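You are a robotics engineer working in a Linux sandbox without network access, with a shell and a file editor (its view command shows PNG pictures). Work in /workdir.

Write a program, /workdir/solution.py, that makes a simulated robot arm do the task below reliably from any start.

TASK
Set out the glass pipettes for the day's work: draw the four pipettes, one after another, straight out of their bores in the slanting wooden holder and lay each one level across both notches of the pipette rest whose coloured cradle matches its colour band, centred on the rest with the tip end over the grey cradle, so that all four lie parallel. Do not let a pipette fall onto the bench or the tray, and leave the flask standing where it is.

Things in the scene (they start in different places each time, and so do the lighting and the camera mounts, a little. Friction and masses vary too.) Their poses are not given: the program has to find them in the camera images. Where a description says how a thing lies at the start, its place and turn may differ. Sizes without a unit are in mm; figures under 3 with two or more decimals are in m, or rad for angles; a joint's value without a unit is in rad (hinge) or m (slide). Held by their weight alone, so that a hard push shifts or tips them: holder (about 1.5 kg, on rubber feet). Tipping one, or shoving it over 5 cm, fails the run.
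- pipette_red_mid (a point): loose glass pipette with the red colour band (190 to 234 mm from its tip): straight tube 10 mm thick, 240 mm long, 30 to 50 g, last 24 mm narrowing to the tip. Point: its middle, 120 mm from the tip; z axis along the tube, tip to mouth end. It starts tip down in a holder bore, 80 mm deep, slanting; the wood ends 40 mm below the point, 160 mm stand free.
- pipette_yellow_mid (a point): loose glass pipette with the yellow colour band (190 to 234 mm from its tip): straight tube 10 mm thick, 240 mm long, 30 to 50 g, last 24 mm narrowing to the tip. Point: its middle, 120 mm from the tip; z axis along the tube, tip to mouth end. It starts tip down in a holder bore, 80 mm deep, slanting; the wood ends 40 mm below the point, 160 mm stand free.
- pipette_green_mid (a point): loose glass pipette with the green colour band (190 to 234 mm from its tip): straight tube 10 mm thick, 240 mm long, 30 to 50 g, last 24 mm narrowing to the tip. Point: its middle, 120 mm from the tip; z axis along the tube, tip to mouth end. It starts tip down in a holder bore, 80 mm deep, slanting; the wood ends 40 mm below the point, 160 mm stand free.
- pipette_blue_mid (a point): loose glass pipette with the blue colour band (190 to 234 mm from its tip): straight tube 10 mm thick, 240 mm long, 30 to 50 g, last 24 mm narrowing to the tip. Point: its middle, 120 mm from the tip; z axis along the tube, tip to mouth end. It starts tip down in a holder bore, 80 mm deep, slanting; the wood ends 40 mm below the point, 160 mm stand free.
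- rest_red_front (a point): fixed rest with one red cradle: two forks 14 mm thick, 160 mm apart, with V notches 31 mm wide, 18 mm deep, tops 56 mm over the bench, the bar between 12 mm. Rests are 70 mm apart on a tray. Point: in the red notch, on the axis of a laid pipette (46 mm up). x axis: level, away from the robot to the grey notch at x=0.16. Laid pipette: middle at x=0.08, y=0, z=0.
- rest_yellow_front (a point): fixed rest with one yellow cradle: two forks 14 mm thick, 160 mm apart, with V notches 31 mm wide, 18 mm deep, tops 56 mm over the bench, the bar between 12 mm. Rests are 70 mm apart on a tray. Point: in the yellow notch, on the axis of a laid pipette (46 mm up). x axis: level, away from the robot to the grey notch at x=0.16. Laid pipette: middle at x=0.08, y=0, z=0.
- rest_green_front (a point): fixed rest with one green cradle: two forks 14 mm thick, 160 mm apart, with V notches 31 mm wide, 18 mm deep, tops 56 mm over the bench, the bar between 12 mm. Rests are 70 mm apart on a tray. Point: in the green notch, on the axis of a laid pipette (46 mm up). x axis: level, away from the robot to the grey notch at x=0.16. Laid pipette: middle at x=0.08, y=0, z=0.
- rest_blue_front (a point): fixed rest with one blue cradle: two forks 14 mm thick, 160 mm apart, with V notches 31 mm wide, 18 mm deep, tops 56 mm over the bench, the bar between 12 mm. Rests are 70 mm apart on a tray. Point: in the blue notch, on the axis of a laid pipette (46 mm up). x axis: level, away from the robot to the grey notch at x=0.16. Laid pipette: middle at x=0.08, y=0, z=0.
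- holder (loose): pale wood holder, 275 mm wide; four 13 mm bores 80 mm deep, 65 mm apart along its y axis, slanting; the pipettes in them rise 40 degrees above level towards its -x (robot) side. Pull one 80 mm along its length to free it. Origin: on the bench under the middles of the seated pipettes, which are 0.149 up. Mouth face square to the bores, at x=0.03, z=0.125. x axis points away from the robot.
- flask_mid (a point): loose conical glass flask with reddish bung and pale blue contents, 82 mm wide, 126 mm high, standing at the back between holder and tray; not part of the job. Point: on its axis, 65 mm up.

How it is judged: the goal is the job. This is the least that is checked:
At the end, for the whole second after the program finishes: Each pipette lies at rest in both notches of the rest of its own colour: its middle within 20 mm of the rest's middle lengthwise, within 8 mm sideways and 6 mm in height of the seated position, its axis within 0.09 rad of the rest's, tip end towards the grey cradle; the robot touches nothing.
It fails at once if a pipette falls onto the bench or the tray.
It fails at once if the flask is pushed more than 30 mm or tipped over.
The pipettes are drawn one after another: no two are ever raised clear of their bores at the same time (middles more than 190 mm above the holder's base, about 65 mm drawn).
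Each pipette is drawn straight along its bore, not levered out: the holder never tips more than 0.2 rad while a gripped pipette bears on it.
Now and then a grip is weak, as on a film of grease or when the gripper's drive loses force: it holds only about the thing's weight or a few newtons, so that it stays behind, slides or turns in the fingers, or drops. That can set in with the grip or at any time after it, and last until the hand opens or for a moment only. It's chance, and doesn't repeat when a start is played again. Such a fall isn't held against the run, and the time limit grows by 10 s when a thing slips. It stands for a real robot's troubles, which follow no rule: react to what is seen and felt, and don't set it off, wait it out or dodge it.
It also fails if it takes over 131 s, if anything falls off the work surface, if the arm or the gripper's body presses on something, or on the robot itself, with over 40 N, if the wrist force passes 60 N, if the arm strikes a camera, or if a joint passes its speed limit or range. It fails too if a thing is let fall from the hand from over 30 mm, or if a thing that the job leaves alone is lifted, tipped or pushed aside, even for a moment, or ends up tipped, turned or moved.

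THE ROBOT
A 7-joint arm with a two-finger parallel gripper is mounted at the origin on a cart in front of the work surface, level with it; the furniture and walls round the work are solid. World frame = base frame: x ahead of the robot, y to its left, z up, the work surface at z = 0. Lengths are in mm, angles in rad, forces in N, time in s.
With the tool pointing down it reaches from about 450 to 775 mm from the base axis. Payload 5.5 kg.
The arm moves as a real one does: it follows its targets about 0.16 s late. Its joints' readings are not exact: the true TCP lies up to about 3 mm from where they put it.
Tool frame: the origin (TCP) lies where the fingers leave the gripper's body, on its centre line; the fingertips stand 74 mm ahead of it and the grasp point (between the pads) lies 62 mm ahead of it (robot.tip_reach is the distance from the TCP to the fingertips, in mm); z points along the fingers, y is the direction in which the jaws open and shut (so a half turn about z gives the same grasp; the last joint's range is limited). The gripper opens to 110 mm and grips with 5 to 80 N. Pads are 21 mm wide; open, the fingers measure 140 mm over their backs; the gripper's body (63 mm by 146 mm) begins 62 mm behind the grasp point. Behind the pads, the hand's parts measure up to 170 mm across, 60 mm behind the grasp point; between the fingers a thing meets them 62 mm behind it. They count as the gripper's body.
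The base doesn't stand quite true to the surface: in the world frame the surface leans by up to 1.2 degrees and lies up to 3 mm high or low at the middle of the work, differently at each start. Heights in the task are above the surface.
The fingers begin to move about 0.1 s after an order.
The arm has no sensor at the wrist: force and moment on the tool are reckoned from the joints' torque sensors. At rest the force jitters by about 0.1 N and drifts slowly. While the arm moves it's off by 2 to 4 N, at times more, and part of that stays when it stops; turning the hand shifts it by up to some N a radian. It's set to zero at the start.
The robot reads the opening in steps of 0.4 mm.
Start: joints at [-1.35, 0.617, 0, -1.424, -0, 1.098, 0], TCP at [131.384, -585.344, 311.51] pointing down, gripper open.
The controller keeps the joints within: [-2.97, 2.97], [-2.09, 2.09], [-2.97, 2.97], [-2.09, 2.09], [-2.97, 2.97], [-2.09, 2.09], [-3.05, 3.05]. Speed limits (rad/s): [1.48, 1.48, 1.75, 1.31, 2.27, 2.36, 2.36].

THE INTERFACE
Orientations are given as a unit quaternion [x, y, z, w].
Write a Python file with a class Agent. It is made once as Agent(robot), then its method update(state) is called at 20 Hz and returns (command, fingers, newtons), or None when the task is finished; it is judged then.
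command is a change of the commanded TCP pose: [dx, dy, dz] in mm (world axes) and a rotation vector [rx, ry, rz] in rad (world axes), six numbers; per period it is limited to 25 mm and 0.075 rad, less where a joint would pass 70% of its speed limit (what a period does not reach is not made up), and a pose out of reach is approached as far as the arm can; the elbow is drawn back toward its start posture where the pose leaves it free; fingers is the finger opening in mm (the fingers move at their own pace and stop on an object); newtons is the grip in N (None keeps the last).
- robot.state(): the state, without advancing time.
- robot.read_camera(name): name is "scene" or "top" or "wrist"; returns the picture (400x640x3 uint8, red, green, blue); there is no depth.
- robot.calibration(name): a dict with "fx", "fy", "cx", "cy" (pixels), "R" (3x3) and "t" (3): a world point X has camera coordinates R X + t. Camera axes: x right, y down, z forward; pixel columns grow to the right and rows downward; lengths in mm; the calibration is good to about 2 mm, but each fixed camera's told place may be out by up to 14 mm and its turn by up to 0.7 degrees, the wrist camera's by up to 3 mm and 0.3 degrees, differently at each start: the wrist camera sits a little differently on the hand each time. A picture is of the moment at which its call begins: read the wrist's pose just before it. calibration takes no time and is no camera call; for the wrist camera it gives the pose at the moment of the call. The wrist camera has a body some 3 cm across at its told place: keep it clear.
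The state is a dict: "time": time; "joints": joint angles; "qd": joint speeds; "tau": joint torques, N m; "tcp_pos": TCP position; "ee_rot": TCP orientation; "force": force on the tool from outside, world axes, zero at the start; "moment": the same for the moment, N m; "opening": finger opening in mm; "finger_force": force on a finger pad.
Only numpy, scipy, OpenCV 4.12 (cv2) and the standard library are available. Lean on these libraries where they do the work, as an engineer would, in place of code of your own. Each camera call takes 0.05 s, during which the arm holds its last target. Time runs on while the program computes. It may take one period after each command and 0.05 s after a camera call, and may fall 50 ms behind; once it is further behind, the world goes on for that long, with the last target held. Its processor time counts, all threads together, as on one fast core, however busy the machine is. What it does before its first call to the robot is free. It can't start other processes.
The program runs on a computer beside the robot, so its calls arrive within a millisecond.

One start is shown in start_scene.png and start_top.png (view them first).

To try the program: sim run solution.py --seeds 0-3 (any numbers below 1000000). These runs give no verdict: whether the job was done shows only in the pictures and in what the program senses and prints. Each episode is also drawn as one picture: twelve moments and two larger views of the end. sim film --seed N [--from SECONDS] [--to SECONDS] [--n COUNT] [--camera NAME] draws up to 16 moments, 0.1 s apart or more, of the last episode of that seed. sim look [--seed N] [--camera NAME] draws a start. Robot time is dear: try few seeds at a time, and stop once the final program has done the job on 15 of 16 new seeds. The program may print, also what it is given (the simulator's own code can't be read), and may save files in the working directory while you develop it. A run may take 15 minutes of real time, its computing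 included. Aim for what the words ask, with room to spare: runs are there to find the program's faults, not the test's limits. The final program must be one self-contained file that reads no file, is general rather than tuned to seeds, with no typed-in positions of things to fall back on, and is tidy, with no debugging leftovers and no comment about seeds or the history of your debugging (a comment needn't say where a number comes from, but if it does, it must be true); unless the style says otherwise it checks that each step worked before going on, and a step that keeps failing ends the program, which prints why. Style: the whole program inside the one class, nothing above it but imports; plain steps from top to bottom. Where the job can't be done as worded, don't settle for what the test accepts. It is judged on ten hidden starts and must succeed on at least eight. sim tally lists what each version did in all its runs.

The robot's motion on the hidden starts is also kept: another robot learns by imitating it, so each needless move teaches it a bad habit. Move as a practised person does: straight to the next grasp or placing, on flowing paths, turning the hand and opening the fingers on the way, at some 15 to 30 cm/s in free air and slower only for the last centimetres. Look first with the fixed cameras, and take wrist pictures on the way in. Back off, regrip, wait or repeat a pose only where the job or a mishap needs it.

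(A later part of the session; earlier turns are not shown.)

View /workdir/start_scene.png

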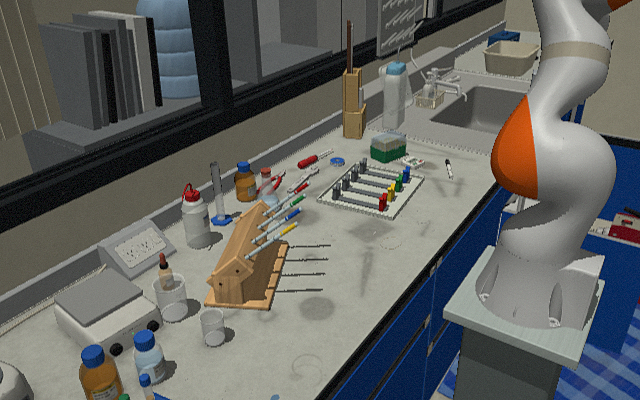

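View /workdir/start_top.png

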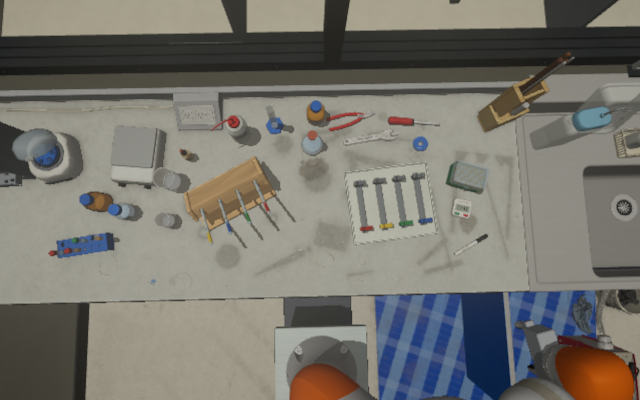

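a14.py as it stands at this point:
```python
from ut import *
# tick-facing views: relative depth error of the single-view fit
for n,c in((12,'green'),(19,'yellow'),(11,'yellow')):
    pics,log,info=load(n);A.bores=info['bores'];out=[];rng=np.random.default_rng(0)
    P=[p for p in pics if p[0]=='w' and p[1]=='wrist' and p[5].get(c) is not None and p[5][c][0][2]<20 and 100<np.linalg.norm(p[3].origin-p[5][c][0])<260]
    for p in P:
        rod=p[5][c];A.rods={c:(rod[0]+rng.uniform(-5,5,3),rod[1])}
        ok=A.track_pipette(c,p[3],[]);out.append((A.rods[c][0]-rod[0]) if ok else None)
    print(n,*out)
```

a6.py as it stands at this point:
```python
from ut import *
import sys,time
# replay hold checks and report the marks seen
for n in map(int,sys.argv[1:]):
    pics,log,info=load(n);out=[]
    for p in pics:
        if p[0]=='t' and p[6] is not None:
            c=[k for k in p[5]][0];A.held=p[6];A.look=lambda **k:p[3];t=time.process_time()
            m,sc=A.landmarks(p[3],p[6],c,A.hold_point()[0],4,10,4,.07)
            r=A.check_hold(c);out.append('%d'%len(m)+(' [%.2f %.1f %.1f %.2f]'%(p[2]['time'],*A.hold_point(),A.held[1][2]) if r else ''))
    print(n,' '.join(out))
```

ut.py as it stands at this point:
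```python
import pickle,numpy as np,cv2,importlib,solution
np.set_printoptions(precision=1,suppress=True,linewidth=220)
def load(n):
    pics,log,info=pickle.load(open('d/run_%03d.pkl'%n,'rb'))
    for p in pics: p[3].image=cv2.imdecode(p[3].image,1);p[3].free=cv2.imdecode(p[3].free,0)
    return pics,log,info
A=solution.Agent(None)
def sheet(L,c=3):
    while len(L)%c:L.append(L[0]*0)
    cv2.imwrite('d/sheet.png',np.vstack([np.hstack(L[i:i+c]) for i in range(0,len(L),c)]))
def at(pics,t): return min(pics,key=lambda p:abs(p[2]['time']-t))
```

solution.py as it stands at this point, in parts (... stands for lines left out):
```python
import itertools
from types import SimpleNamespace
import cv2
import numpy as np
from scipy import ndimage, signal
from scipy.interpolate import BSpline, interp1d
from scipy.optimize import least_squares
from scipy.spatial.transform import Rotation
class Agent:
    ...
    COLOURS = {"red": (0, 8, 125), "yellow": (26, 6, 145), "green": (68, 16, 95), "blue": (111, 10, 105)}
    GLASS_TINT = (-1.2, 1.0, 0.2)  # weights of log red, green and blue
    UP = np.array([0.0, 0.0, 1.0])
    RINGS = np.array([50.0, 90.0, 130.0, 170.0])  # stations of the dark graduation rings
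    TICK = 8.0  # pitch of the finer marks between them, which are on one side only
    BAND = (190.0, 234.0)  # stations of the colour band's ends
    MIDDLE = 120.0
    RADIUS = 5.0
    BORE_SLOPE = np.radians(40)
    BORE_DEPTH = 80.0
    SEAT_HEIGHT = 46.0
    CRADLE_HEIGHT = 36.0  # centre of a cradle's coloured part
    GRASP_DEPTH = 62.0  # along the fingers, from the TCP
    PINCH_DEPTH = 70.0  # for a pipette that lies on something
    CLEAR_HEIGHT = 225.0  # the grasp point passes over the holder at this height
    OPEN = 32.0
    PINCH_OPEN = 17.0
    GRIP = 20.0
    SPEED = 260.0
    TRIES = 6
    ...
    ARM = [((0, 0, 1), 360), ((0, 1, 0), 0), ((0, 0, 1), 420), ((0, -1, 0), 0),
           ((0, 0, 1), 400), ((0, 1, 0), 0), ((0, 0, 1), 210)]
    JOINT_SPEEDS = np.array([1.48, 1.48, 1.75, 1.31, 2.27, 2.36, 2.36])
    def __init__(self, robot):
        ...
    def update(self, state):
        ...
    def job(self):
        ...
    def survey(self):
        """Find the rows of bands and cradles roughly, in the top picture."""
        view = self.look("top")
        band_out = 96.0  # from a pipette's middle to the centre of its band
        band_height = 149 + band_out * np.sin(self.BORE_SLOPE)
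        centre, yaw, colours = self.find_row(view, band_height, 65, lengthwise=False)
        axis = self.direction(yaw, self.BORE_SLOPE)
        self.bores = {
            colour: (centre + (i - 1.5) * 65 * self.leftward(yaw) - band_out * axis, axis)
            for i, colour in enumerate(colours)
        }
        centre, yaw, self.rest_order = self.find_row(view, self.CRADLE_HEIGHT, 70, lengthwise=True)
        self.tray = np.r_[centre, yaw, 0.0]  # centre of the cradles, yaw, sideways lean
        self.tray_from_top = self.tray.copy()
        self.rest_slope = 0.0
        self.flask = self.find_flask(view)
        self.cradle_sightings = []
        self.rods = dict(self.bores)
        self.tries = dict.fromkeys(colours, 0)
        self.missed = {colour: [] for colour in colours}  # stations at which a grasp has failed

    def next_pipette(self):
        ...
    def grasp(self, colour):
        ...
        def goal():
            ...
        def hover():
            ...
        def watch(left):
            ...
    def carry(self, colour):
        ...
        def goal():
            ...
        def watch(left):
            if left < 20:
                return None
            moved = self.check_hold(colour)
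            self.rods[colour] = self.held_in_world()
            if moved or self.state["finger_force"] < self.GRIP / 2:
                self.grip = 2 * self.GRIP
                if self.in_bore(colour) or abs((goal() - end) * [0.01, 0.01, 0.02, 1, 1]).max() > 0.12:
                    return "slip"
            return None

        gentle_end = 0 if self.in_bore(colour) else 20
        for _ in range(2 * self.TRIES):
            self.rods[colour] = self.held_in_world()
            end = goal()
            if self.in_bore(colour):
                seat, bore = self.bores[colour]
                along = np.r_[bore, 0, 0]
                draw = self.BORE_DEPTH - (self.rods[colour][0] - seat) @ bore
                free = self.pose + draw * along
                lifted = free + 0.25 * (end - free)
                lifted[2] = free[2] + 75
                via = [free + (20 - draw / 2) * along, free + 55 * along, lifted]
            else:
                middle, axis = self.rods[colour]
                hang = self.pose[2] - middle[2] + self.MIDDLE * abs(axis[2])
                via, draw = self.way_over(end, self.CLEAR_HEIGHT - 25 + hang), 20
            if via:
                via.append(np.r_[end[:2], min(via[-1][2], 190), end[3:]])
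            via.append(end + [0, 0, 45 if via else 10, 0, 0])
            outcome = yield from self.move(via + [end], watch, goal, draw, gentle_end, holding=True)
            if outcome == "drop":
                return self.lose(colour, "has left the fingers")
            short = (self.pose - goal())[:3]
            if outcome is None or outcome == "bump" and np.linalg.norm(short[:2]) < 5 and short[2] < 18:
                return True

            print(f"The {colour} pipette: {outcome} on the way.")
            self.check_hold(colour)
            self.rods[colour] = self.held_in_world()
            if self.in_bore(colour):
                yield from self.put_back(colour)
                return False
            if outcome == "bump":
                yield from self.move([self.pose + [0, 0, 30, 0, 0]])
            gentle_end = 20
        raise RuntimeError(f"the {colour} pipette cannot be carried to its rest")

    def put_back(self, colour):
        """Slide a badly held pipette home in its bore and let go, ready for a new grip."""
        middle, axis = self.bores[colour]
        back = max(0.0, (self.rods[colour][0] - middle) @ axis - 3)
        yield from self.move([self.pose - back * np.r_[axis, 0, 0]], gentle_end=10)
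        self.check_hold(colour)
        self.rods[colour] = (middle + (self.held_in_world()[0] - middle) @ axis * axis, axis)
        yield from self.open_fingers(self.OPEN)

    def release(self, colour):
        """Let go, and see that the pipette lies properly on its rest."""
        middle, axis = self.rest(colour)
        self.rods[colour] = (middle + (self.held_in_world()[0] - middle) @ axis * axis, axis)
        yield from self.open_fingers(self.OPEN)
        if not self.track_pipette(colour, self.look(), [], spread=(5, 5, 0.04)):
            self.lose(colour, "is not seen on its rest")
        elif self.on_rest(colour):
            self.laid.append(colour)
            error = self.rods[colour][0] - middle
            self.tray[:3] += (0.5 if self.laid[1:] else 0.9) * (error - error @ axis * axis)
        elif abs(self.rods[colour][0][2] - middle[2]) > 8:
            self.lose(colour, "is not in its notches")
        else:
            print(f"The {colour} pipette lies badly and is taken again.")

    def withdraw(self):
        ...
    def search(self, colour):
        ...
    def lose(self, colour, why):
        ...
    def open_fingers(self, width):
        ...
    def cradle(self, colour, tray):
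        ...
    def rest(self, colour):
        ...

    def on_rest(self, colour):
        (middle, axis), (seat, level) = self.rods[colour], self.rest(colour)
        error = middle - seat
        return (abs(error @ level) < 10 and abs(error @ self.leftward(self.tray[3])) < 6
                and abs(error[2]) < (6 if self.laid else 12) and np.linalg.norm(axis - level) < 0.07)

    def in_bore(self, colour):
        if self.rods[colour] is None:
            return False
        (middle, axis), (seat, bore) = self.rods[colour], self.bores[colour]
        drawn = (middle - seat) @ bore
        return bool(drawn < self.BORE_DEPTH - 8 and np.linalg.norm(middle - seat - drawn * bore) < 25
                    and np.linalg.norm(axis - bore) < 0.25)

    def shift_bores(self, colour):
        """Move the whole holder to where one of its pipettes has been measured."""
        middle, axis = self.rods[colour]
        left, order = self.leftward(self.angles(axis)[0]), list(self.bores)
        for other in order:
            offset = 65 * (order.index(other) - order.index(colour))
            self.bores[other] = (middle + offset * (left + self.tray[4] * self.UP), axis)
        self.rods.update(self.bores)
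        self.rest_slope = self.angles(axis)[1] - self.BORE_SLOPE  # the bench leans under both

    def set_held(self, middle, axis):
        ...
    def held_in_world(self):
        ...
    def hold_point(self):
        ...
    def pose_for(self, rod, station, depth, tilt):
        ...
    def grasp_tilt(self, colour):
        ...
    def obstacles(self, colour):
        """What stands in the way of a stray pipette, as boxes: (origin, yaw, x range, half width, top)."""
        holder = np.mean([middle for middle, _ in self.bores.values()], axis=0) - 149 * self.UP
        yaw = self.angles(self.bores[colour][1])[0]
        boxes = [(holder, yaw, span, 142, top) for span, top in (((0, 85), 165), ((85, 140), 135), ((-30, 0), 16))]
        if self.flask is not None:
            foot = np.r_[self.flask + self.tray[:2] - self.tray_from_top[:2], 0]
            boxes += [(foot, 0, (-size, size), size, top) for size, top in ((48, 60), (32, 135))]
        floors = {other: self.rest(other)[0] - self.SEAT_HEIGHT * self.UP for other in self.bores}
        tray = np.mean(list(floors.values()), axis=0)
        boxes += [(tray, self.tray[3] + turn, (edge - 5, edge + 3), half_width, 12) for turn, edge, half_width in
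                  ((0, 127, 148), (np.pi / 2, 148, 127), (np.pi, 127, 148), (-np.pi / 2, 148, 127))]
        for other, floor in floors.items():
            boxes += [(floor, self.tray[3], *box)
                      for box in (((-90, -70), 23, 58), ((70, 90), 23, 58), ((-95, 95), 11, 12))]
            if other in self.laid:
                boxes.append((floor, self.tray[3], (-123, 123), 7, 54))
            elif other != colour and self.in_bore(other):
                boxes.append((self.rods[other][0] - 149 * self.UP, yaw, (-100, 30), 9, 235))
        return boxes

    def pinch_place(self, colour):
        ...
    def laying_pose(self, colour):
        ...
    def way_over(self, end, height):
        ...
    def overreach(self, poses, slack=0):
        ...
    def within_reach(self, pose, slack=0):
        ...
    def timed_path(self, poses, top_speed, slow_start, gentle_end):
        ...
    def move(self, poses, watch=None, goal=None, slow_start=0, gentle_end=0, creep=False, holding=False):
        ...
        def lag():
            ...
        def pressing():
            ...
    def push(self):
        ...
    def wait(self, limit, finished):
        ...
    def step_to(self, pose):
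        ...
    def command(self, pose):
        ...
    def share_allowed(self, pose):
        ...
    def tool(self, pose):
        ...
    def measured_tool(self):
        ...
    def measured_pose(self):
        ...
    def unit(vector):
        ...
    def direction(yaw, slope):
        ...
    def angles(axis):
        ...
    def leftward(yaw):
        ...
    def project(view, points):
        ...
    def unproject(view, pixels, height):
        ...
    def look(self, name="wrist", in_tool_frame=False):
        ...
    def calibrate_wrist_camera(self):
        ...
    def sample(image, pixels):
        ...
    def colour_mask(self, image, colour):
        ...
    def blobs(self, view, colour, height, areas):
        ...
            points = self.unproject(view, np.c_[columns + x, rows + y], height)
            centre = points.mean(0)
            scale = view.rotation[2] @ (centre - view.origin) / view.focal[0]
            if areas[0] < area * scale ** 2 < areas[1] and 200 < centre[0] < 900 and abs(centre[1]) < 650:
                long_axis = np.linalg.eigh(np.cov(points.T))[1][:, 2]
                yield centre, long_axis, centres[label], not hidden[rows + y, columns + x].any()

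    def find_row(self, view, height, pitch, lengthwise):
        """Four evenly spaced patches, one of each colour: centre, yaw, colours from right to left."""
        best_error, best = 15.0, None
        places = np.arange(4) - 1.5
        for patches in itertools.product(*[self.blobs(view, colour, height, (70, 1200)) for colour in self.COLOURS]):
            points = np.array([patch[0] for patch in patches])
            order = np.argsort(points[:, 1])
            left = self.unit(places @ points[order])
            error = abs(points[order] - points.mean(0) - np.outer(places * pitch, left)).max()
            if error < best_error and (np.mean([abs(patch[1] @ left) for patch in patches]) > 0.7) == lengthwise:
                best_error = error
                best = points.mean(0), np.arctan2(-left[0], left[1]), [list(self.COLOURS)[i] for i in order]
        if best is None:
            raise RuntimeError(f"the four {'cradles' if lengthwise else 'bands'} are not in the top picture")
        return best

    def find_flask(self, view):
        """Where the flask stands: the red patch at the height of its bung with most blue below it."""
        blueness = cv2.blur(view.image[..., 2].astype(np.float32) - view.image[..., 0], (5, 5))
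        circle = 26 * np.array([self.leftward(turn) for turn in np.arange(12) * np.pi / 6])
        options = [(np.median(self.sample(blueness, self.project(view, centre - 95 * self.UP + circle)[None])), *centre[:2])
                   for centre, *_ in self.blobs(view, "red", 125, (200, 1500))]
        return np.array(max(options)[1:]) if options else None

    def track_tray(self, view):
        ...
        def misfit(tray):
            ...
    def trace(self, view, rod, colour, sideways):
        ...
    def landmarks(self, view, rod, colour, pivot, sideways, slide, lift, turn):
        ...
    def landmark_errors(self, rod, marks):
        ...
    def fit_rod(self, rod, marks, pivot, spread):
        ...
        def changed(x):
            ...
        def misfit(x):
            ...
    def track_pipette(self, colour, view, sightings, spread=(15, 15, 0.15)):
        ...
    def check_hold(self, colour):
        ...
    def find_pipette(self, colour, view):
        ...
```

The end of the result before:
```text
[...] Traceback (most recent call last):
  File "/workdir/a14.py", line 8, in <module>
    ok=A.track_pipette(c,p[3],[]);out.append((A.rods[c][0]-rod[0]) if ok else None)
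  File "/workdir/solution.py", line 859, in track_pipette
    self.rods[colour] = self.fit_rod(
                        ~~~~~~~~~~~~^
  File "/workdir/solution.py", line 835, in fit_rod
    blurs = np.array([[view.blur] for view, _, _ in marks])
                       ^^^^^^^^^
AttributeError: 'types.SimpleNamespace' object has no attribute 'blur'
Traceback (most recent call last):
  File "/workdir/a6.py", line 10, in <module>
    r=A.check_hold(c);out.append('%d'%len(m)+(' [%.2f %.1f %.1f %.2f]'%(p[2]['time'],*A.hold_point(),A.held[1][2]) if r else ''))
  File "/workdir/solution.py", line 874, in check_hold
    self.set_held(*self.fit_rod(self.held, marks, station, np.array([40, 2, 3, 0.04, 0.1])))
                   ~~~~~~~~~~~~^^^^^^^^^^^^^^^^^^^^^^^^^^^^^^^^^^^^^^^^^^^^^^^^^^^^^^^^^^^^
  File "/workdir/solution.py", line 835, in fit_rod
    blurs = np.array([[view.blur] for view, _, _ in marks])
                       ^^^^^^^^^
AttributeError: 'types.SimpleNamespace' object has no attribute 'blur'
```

```bash
cd /workdir; sed -i 's/p\[3\].free=cv2.imdecode(p\[3\].free,0)/&;p[3].blur=getattr(p[3],"blur",.5)/' ut.py; python3 - <<'E'
s=open('solution.py').read()
def rep(a,b):
    global s
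    assert s.count(a)==1,(s.count(a),a)
    s=s.replace(a,b)
def between(a,b,new):
    global s
    i=s.index(a);j=s.index(b,i) if b else len(s)
    s=s[:i]+new+s[j:]
between("    def in_bore(self","    def shift_bores",'''    def drawn(self, colour):
        """How far the pipette is out along its bore; infinite if it is not in line with it."""
        (middle, axis), (seat, bore) = self.rods[colour], self.bores[colour]
        out = (middle - seat) @ bore
        in_line = np.linalg.norm(middle - seat - out * bore) < 25 and np.linalg.norm(axis - bore) < 0.25
        return out if in_line else np.inf

    def in_bore(self, colour):
        return self.drawn(colour) < self.BORE_DEPTH - 12

''')
rep('''            if self.in_bore(colour):
                seat, bore = self.bores[colour]
                along = np.r_[bore, 0, 0]
                draw = self.BORE_DEPTH - (self.rods[colour][0] - seat) @ bore
''','''            draw = self.BORE_DEPTH - self.drawn(colour)
            if draw > -15:
                along = np.r_[self.bores[colour][1], 0, 0]
''')
rep('''            if self.in_bore(colour):
                yield from self.put_back(colour)
                return False
            if outcome == "bump":
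''','''            if self.in_bore(colour):
                if (yield from self.put_back(colour)):
                    return False
            elif outcome == "bump":
''')
between("    def put_back(self","    def release",'''    def put_back(self, colour):
        """Slide a badly held pipette home in its bore. True if it could be let go there for a new grip."""
        seat, bore = self.bores[colour]
        back = self.drawn(colour) - 3
        if back > 0:
            yield from self.move([self.pose - back * np.r_[bore, 0, 0]], gentle_end=5)
            self.check_hold(colour)
        out = (self.held_in_world()[0] - seat) @ bore
        if out > self.BORE_DEPTH / 2:
            return False
        self.rods[colour] = (seat + out * bore, bore)
        yield from self.open_fingers(self.OPEN)
        return True

''')
rep('''        options = [(np.median(self.sample(blueness, self.project(view, centre - 95 * self.UP + circle)[None])), *centre[:2])
                   for centre, *_ in self.blobs(view, "red", 125, (200, 1500))]
        return np.array(max(options)[1:]) if options else None
''','''        bungs = [centre for centre, *_ in self.blobs(view, "red", 125, (200, 1500))]
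        return max(bungs, default=None, key=lambda bung: np.median(
            self.sample(blueness, self.project(view, bung - 95 * self.UP + circle)[None])))
''')
rep("np.r_[self.flask + self.tray[:2]","np.r_[self.flask[:2] + self.tray[:2]")
open('solution.py','w').write(s)
E
python3 a14.py; python3 a6.py 7 14 21
mkdir -p d/tops; for s in $(seq 100 139); do f=$(sim look --seed $s --camera top | awk '{print $2}'); mv $f d/tops/$s.png; done
cat > a15.py <<'E'
from ut import *
import glob,time
pics,_,_=load(0);v=pics[1][3]
for f in sorted(glob.glob('d/tops/*.png')):
    v.image=cv2.imread(f)[...,::-1].copy();A.look=lambda n:v;t=time.process_time()
    try: A.survey();B=list(A.bores.values());print(f[-7:-4],np.mean([b[0] for b in B],0)[:2],'%.0f'%np.degrees(A.angles(B[0][1])[0]),A.tray[:2],'%.0f'%np.degrees(A.tray[3]),A.flask[:2],'%.2f'%(time.process_time()-t))
    except RuntimeError as e: print(f,e)
E
python3 a15.py
```

```text
12 [-0.5 -1.6 -3.5] [-0.7 -1.8 -3.7] [-0.6 -1.6 -3. ] [-0.3 -1.  -1.5] [-0.3 -0.5 -0.9]
19 [ 1.3 -0.8 -0.6] [ 1.2 -0.8  2. ] [ 1.2 -0.1 -0.3] [ 1.2  0.9 -1.5] [ 1.1 -0.   0.9] [-0.2 -0.5 -1.3] [-0.9 -0.3 -1.7] [ 0.7 -0.2 -0.4] [1.3 0.  1.9]
11 [-0.1 -0.1 -0.1] [ 0.1 -0.3  0.6] [ 0.6 -0.3  0.8] [0.6 0.  1.2] [ 0.7  1.7 -2.1]
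7 2 2 3 3 3 3 3 3 3 3 2 2 3 3 3 3 [12.90 120.8 65.9 -0.30] 3 [13.20 120.8 65.9 -0.30] 3 [13.50 120.7 65.9 -0.30] 3 [13.80 120.7 65.9 -0.30] 3 [14.10 120.7 66.0 -0.30] 2 2 3 3 3 3 3 3 3 3 3 3 3 2 2 3 3 3 3 3 3 3 3 3 3 3
14 2 2 0 [5.80 135.3 59.5 -0.49] 2 2 2 3 3 3 3 3 3 3 3 3 3 3 3 2 2 3 3 3 3 3 3 3 3 3 3 2 2 3 3 3 3 3 3 3 3 3 3 3 3 2 2 3 3 3 3 3 3 3 3 3 3 3 3 3 3
21 2 2 3 3 3 3 3 3 3 3 2 2 3 3 3 3 3 3 3 3 3 3 2 2 0 [19.65 132.9 63.5 -0.32] 2 2 2 0 [21.20 133.3 62.9 -0.34] 2 2 2 3 3 3 3 3 3 3 3 3 3 2 2 3 3 3 3 3 3 3 3 3 3 3 3
100 [556.5 262.3] -18 [ 499.7 -174.8] 6 [781.   74.7] 0.04
101 [442.6 256.7] 2 [ 368.4 -271.8] 5 [725.3 -29.5] 0.03
102 [576.4 164.9] -6 [ 451.6 -234.5] 3 [769.5 -21.5] 0.04
103 [379.8 289.9] 18 [ 454.7 -228.6] -3 [763.7  96.1] 0.03
104 [582.7 123.5] -17 [ 428.6 -238.4] -0 [791.9  -9.8] 0.03
105 [527.4 220.4] 4 [ 433.1 -157.6] -5 [765.9 -30.3] 0.04
106 [508.9 220.2] -2 [ 405.5 -224.1] -13 [755.6  -1.2] 0.04
107 [444.8 290.7] 18 [ 470.3 -168.1] 9 [762.5 -23.9] 0.03
108 [497.5 122.1] -16 [ 449.  -275.4] 4 [776.2 -54.3] 0.03
109 [386.3 285.6] 8 [ 382.3 -147.4] -7 [723.1 -30.6] 0.03
110 [509.7 278.6] -2 [ 426.6 -206.7] 1 [738.9  10.7] 0.03
111 [463.9  71.6] -10 [ 476.1 -317.8] 10 [765.  -20.5] 0.03
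112 [527.  189.9] -19 [ 484.6 -162.7] -10 [747.2 107.7] 0.03
113 [483.6 261.2] 8 [ 519.  -181.7] -12 [800.7   9.2] 0.03
114 [428.7 179. ] 16 [ 496.5 -209. ] -6 [793.1  10.1] 0.03
115 [427.7 201. ] 19 [ 401.4 -275.2] -12 [766.9  21.7] 0.03
116 [424.1 164.2] 1 [ 402.4 -222.8] -14 [736.7 -25.1] 0.03
117 [466.7 283.1] 1 [ 503.5 -254.1] -4 [790.6 -14.3] 0.03
118 [503.3 268.4] -9 [ 498.9 -198. ] -7 [782.4  39.5] 0.03
119 [481.8 235.8] -7 [ 415.1 -249.3] 6 [743.7  53. ] 0.04
120 [575.9 271.1] 8 [ 503.9 -174.3] 2 [764.5  85. ] 0.04
121 [587.9 120.7] -15 [ 433.8 -223.7] 3 [782.1  60.8] 0.03
122 [464.3 221.1] 4 [ 467.4 -182.2] 8 [803.7  20.5] 0.04
123 [562.7 165.7] -7 [ 472.4 -148.4] -13 [773.1   9.4] 0.04
124 [553.4 240.5] -1 [ 503.  -152.1] -3 [742.1  57.5] 0.04
d/tops/125.png the four cradles are not in the top picture
126 [469.9 253.6] 17 [ 412.5 -178. ] 0 [771.9  28.1] 0.03
127 [472.7 206. ] 11 [ 416.5 -226.2] 4 [766.3  65.5] 0.03
128 [572.8 172.9] -14 [ 523.4 -173. ] -10 [786.8  23.4] 0.04
129 [424.3 268. ] 20 [ 493.7 -164.8] 4 [797.  53.] 0.03
130 [435.4 246.5] 14 [ 475.5 -186. ] -8 [790.1  24. ] 0.04
131 [540.2 166.7] -14 [ 516.1 -182.5] -5 [799.8  12.9] 0.04
132 [563.1 297.3] 7 [544.6 -94.1] -5 [765.4 121.8] 0.04
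133 [489.  247.3] 13 [ 527.  -168.9] 6 [705.   81.5] 0.03
d/tops/134.png the four cradles are not in the top picture
135 [487.  260.1] 28 [ 434.9 -240.2] 3 [801.7 -29.6] 0.04
d/tops/136.png the four cradles are not in the top picture
137 [447.7 176.9] -1 [ 445.8 -172.2] 7 [753.  -10.4] 0.04
d/tops/138.png the four bands are not in the top picture
139 [569.2 192.5] -11 [ 403.1 -256.3] 7 [766.3  48.2] 0.04
```

```bash
cd /workdir; cat > a16.py <<'E'
from ut import *
L=[]
for s in(125,134,136,138):
    im=cv2.imread(f'd/tops/{s}.png');m=im.copy()
    for c in A.COLOURS:m[A.colour_mask(im[...,::-1].copy(),c)]=255,0,255
    L+=[cv2.resize(x[130:280,170:470],None,fx=3,fy=3,interpolation=0) for x in(im,m)]
sheet(L,2)
E
python3 a16.py
```

View /workdir/d/sheet.png

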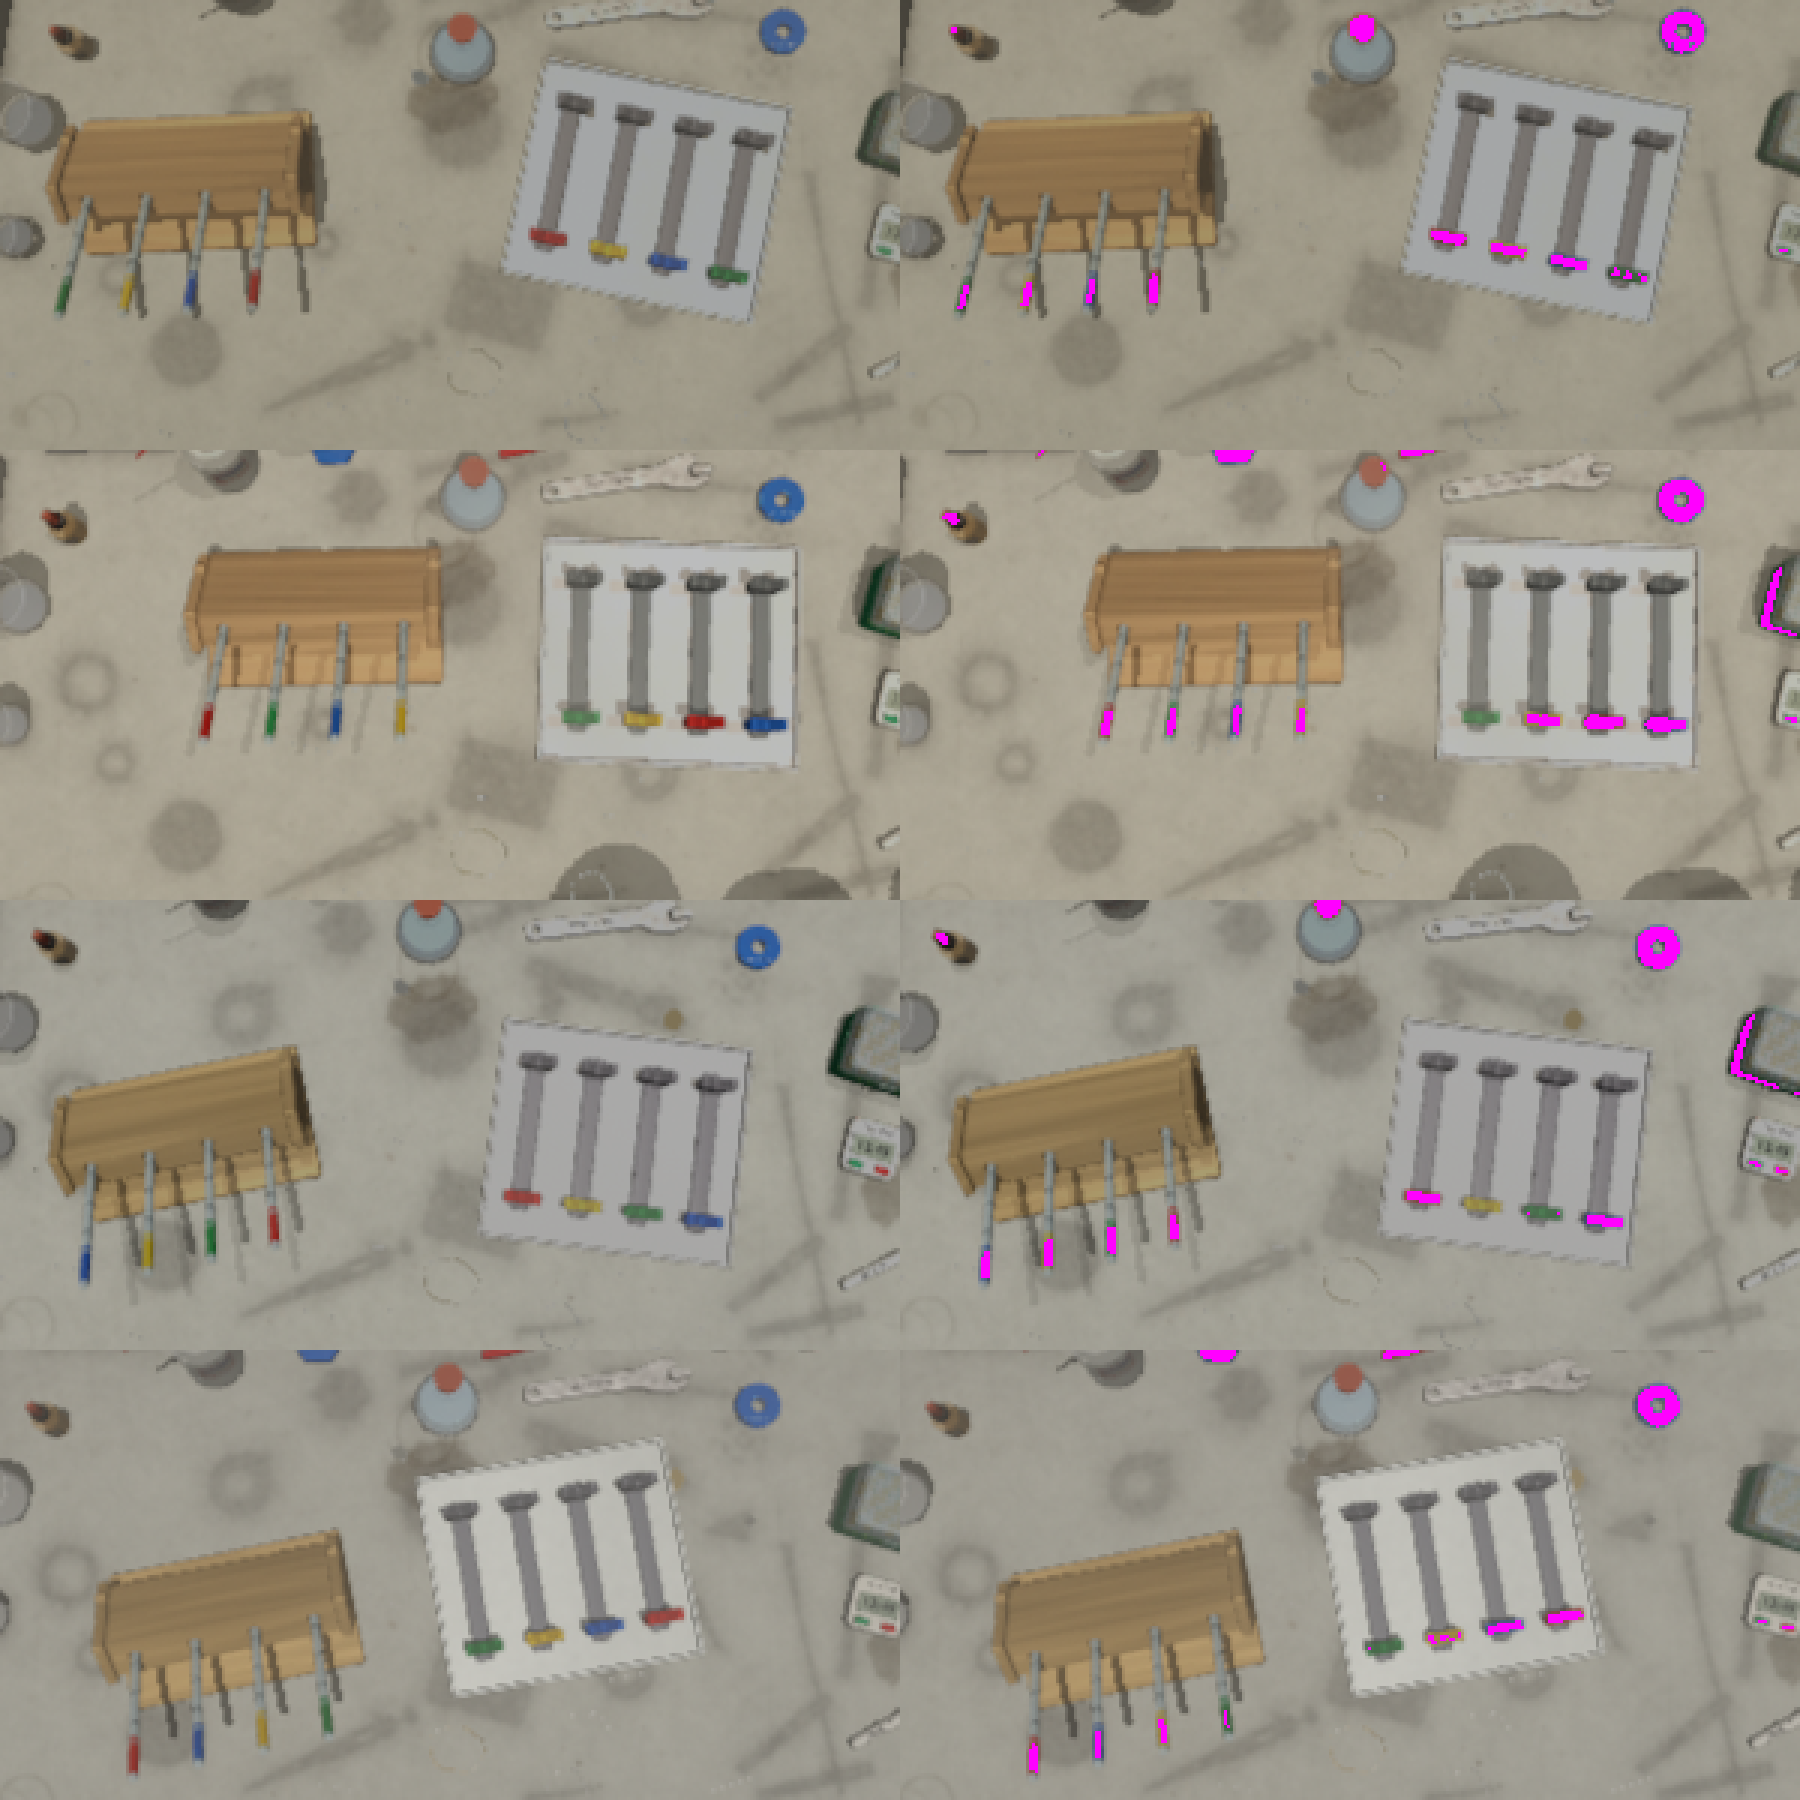

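```bash
cd /workdir; python3 - <<'E'
s=open('solution.py').read()
def rep(a,b):
    global s
    assert s.count(a)==1,(s.count(a),a)
    s=s.replace(a,b)
def between(a,b,new):
    global s
    i=s.index(a);j=s.index(b,i) if b else len(s)
    s=s[:i]+new+s[j:]
rep('''        view = self.look("top")
''','''        view = self.look("top")
        # Haze of unknown thickness pales the colours, so several thicknesses are tried.
        views = [SimpleNamespace(**{**vars(view), "image": cv2.subtract(view.image, (haze, haze, haze, 0))})
                 for haze in (0, 20, 40, 60)]
''')
rep("self.find_row(view, band","self.find_row(views, band")
rep("self.find_row(view, self","self.find_row(views, self")
rep("self.find_flask(view)","self.find_flask(views[1])")
rep("def find_row(self, view,","def find_row(self, views,")
rep('''        for patches in itertools.product(*[self.blobs(view, colour, height, (70, 1200)) for colour in self.COLOURS]):
            points = np.array([patch[0] for patch in patches])
''','''        choices = ([[patch for patch in self.blobs(view, colour, height, (70, 1200)) if patch[0][0] < 700]
                    for colour in self.COLOURS] for view in views)
        for patches in itertools.chain.from_iterable(itertools.product(*choice) for choice in choices):
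            points = np.array([patch[0] for patch in patches])
''')
open('solution.py','w').write(s)
E
for s in $(seq 140 179); do f=$(sim look --seed $s --camera top | awk '{print $2}'); mv $f d/tops/$s.png; done; python3 a15.py | tail -56
mkdir -p d/wr; for s in $(seq 100 129); do f=$(sim look --seed $s --camera wrist | awk '{print $2}'); mv $f d/wr/$s.png; done
cat > a17.py <<'E'
from ut import *
import glob
d=pickle.load(open('d/start_0.pkl','rb'))
for f in sorted(glob.glob('d/wr/*.png')):
    im=cv2.imread(f)[...,::-1].copy()
    r=type('r',(),dict(state=lambda s:d['st'],calibration=lambda s,n:d['wrist'][1],read_camera=lambda s,n:im))()
    B=solution.Agent(r);B.state=d['st'];B.calibrate_wrist_camera();print(B.camera_offset,cv2.blur(im[240:300].min(2),(3,3)).min(),end='; ')
E
python3 a17.py
```

```text
124 [553.4 240.5] -1 [ 503.  -152.1] -3 [742.2  57.9] 0.14
125 [551.6 290.4] 2 [ 518.3 -225.3] -13 [768.3 -25.2] 0.14
126 [471.  252.9] 17 [ 412.4 -177.9] -0 [772.3  27.6] 0.15
127 [475.4 206.9] 12 [ 416.5 -226.2] 4 [765.9  65.9] 0.15
128 [575.1 172. ] -14 [ 523.7 -172. ] -10 [787.  23.] 0.15
129 [426.9 268.4] 20 [ 493.7 -164.8] 4 [796.7  53.4] 0.15
130 [437.4 246.5] 14 [ 476.  -185.5] -8 [790.1  24. ] 0.15
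131 [540.2 166.7] -14 [ 516.1 -182.5] -5 [799.5  13.1] 0.15
132 [565.2 297.9] 7 [544.7 -94.3] -4 [765.  122.3] 0.15
133 [489.  247.3] 13 [ 527.5 -170.5] 6 [705.2  81.4] 0.14
134 [572.5 141.2] 0 [ 500.4 -265.2] -3 [774.9 -38. ] 0.15
135 [487.  260.1] 28 [ 434.9 -240.2] 3 [802.  -29.9] 0.14
136 [496.6 279.6] 11 [ 457.9 -193.9] -8 [795.8  12.8] 0.14
137 [450.2 177.3] -0 [ 445.8 -172.2] 7 [753.3 -10.1] 0.15
138 [457.2 228.1] 11 [ 489.4 -151.2] 9 [768.6 -10.2] 0.14
139 [571.1 191.7] -12 [ 403.1 -256.7] 7 [765.9  48.1] 0.17
140 [420.  253.1] 5 [ 505.  -151.9] -5 [754.5 109.7] 0.16
141 [401.2 337.7] 7 [ 396.1 -165.8] -9 [728.3 -16.8] 0.18
142 [506.7 246.1] 8 [ 428.7 -131.6] 6 [749.   -0.2] 0.14
143 [472.  214.7] 11 [ 540.2 -210.8] 11 [792.2  30.6] 0.15
144 [533.3 192.7] -10 [ 448.8 -182.5] 4 [771.4  84.5] 0.15
145 [496.8 178.8] -8 [ 498.7 -275. ] 6 [755.4  -4.8] 0.15
146 [541.7 170.3] -15 [ 409.6 -196.2] -4 [754.7  28.1] 0.14
147 [477.6 329. ] 16 [ 474.9 -146.1] 1 [755.8  -1.3] 0.14
148 [521. 294.] 9 [ 542.6 -199.8] -1 [764.9  37. ] 0.14
149 [433.9 223.2] 10 [ 482.1 -146.4] 7 [762.7  -2.5] 0.14
150 [393.2 229.4] 6 [ 515.6 -204.9] 6 [771.4  14.1] 0.15
151 [417.7 145. ] 10 [ 444.9 -253.2] -6 [753.1  -7.5] 0.14
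152 [512.4 313.1] 18 [ 512.9 -191.5] 4 [789.6  18.7] 0.16
153 [546.1 294.5] 12 [ 447.  -209.2] -3 [734.  -19.3] 0.15
154 [552.2 203.7] -16 [ 457.6 -147.5] -2 [751.9 -40.2] 0.15
155 [474.7 229. ] 4 [ 441.6 -147.1] -3 [764.7  57.5] 0.17
156 [430.6 260.2] 2 [ 463.9 -195.5] 8 [729.7  -3.7] 0.14
157 [516.9 275.4] -7 [ 391.6 -177.1] -4 [722.1  41. ] 0.19
158 [431.6 223.5] -0 [ 459.7 -231.6] -9 [788.8   5.1] 0.13
159 [447.2 247.1] 2 [ 482.7 -209.3] -0 [744.9   1.1] 0.14
160 [459.4 215.4] 9 [ 516.1 -110.4] -9 [733.9 113.8] 0.14
161 [543.2 183.8] -19 [ 400.9 -274. ] 11 [752.   62.6] 0.13
162 [549.2 125.8] 7 [ 465.3 -258.5] -10 [730.  -54.9] 0.13
163 [506.7 190. ] 13 [ 442.9 -269.8] 11 [757.8  60.9] 0.13
164 [531.8 105.3] -25 [ 382.7 -284.2] 8 [743.  -25.8] 0.16
165 [476.4 280.3] 14 [512.3 -85.5] -12 [749.7 118. ] 0.14
166 [432.9 212.1] 4 [ 407.7 -217.7] 3 [764.9  23.2] 0.14
167 [548.1 205.4] -23 [ 393.7 -223.9] -10 [785.3  30. ] 0.15
168 [577.7 135.8] -1 [ 482.8 -248.1] 3 [806.3  44.4] 0.15
169 [504.  145.8] 5 [ 464.2 -276.9] -3 [785.3 -25.2] 0.16
170 [563.8 300.3] 7 [ 544.  -135.6] -8 [788.3  61.3] 0.15
171 [468.9 216.9] -1 [ 518.5 -212.6] -6 [776.3  24. ] 0.14
172 [576.6 166.4] -20 [ 446.2 -282.9] 8 [783.3  34.7] 0.14
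d/tops/173.png the four cradles are not in the top picture
174 [481.8 220.2] -10 [ 429.7 -136.1] 2 [744.8 -27.7] 0.16
175 [484.  154.6] -16 [ 448.  -211.9] -10 [767.5 -34.5] 0.17
176 [511.3  64.8] 3 [ 499.4 -298.3] 4 [772.9  33.5] 0.14
177 [445.7 139.3] -7 [ 467.5 -277.4] 3 [796.2  77.4] 0.15
178 [475.9 111.2] -7 [ 509.6 -235.8] -9 [800.2  46.3] 0.14
179 [607.9 143.6] -15 [ 453.  -255.7] 0 [794.1  47.1] 0.16
[-0.7  1.2  1.6] 23; [-0.1  1.8  2.4] 2; [ 2.1  1.1 -1.5] 4; [-0.1  2.8  1.2] 14; [-0.4  0.7  1.9] 30; [1.6 4.2 1.6] 2; [1.3 1.8 2.2] 33; [0.9 2.3 0.2] 1; [-1.   1.1 -0.2] 29; [1.8 4.2 1.5] 2; [-0.5  1.6  2.7] 3; [0.  2.1 1.6] 13; [1.3 3.2 1.9] 4; [3.8 1.8 1.2] 2; [ 0.1  1.6 -0.4] 2; [ 2.1  1.3 -1.9] 2; [ 3.6 -0.1  0.6] 2; [ 1.9  1.6 -1.5] 3; [1.6 0.4 0.2] 3; [-1.7  2.1  2.8] 3; [1.6 0.  0.4] 2; [2.7 3.4 2.1] 6; [-0.1  1.8 -0.7] 3; [0.5 1.1 2.3] 3; [-0.9  1.8  0.3] 3; [1.4 2.5 1.6] 2; [0.4 0.5 1.1] 3; [0.1 0.6 0. ] 5; [3.  3.1 1.1] 4; [-0.1  0.2  0.2] 28;
```

```bash
cd /workdir; cat > a16.py <<'E'
from ut import *
L=[]
im=cv2.imread(f'd/tops/173.png')
for h in(0,0,20,40):
    m=cv2.subtract(im,(h,h,h,0));k=m[...,::-1].copy()
    if L:
      for c in A.COLOURS:m[A.colour_mask(k,c)]=255,0,255
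    L+=[cv2.resize(m[130:280,170:470],None,fx=3,fy=3,interpolation=0)]
sheet(L,2)
E
python3 a16.py
```

View /workdir/d/sheet.png

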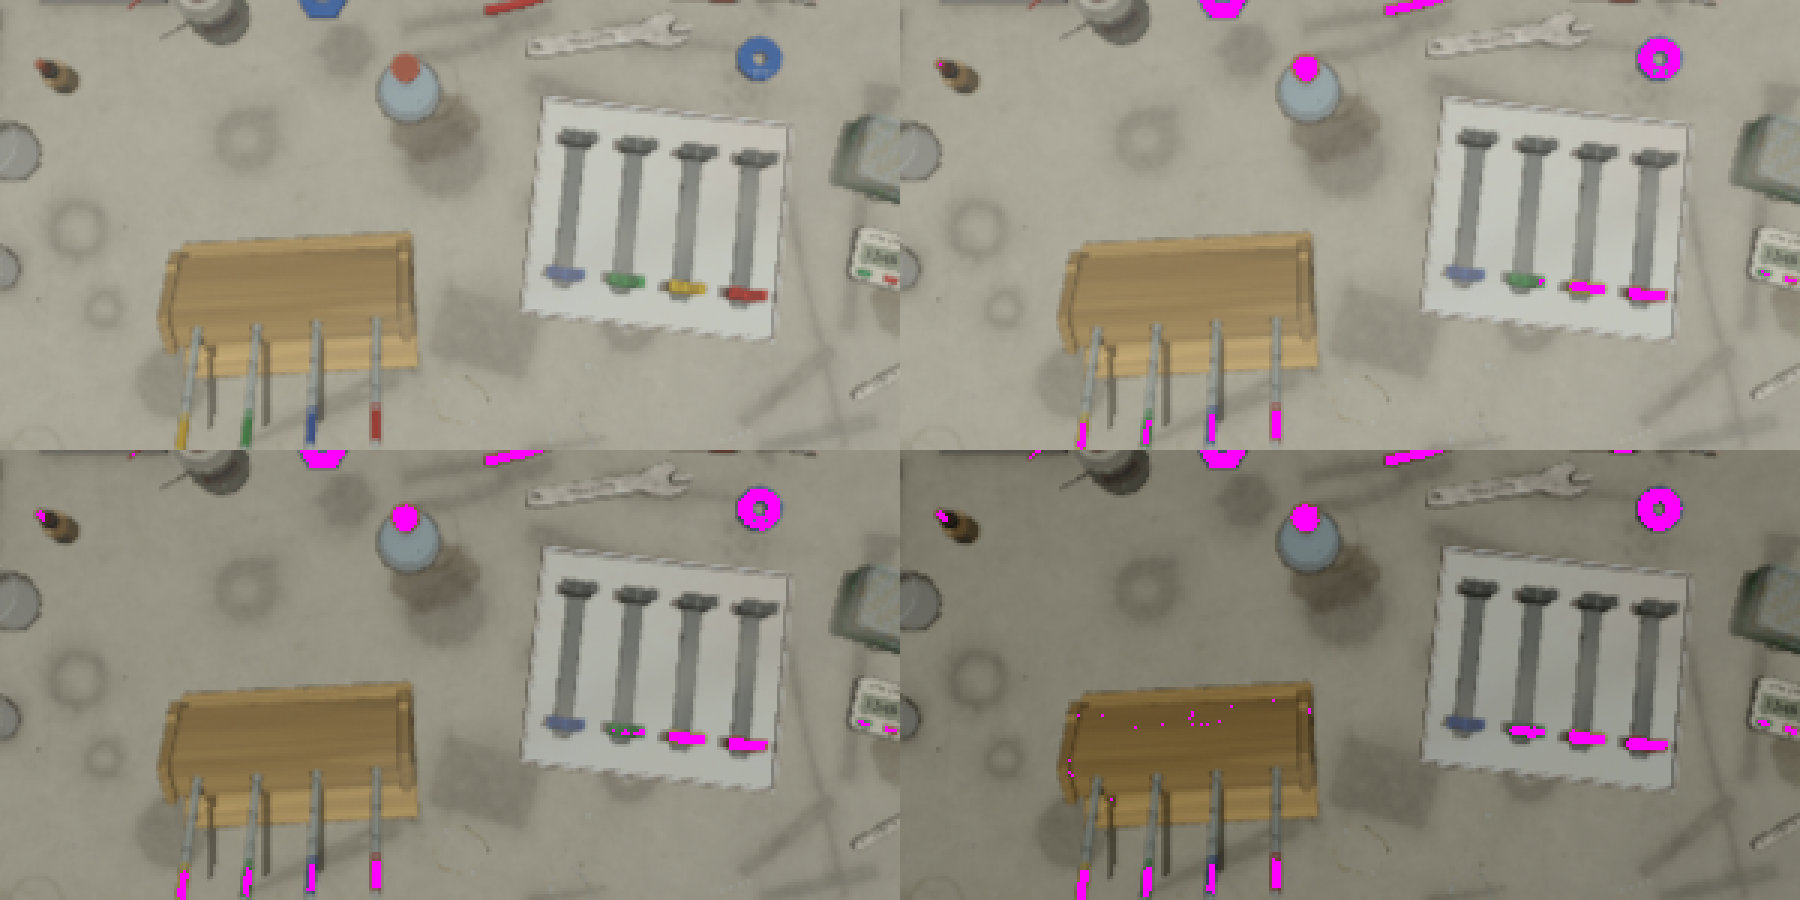

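```bash
cd /workdir; cat > a18.py <<'E'
from ut import *
pics,_,_=load(0);v=pics[1][3];im=cv2.imread('d/tops/173.png')[...,::-1].copy()
print(im[221,356:361],cv2.cvtColor(im,cv2.COLOR_RGB2HSV)[221,356:361])
for h in(40,60,80):
    v.image=cv2.subtract(im,(h,h,h,0))
    print(h,{c:[p[0][:2] for p in A.blobs(v,c,36,(70,1200)) if 400<p[0][0]<600 and -420<p[0][1]<-80] for c in A.COLOURS})
E
python3 a18.py
```

```text
[[108 116 140]
 [108 119 147]
 [110 122 152]
 [108 116 140]
 [107 114 135]] [[113  58 140]
 [112  68 147]
 [111  70 152]
 [113  58 140]
 [113  53 135]]
40 {'red': [array([ 472.3, -348.7])], 'yellow': [array([ 480.4, -279.9])], 'green': [array([ 489.1, -212.3])], 'blue': []}
60 {'red': [array([ 472.3, -348.6])], 'yellow': [array([ 480.6, -278.7])], 'green': [array([ 489.1, -212. ])], 'blue': []}
80 {'red': [array([ 472.1, -348.9])], 'yellow': [array([ 481.2, -279.3])], 'green': [array([ 489.6, -211.7])], 'blue': [array([ 498.9, -142.7])]}
```

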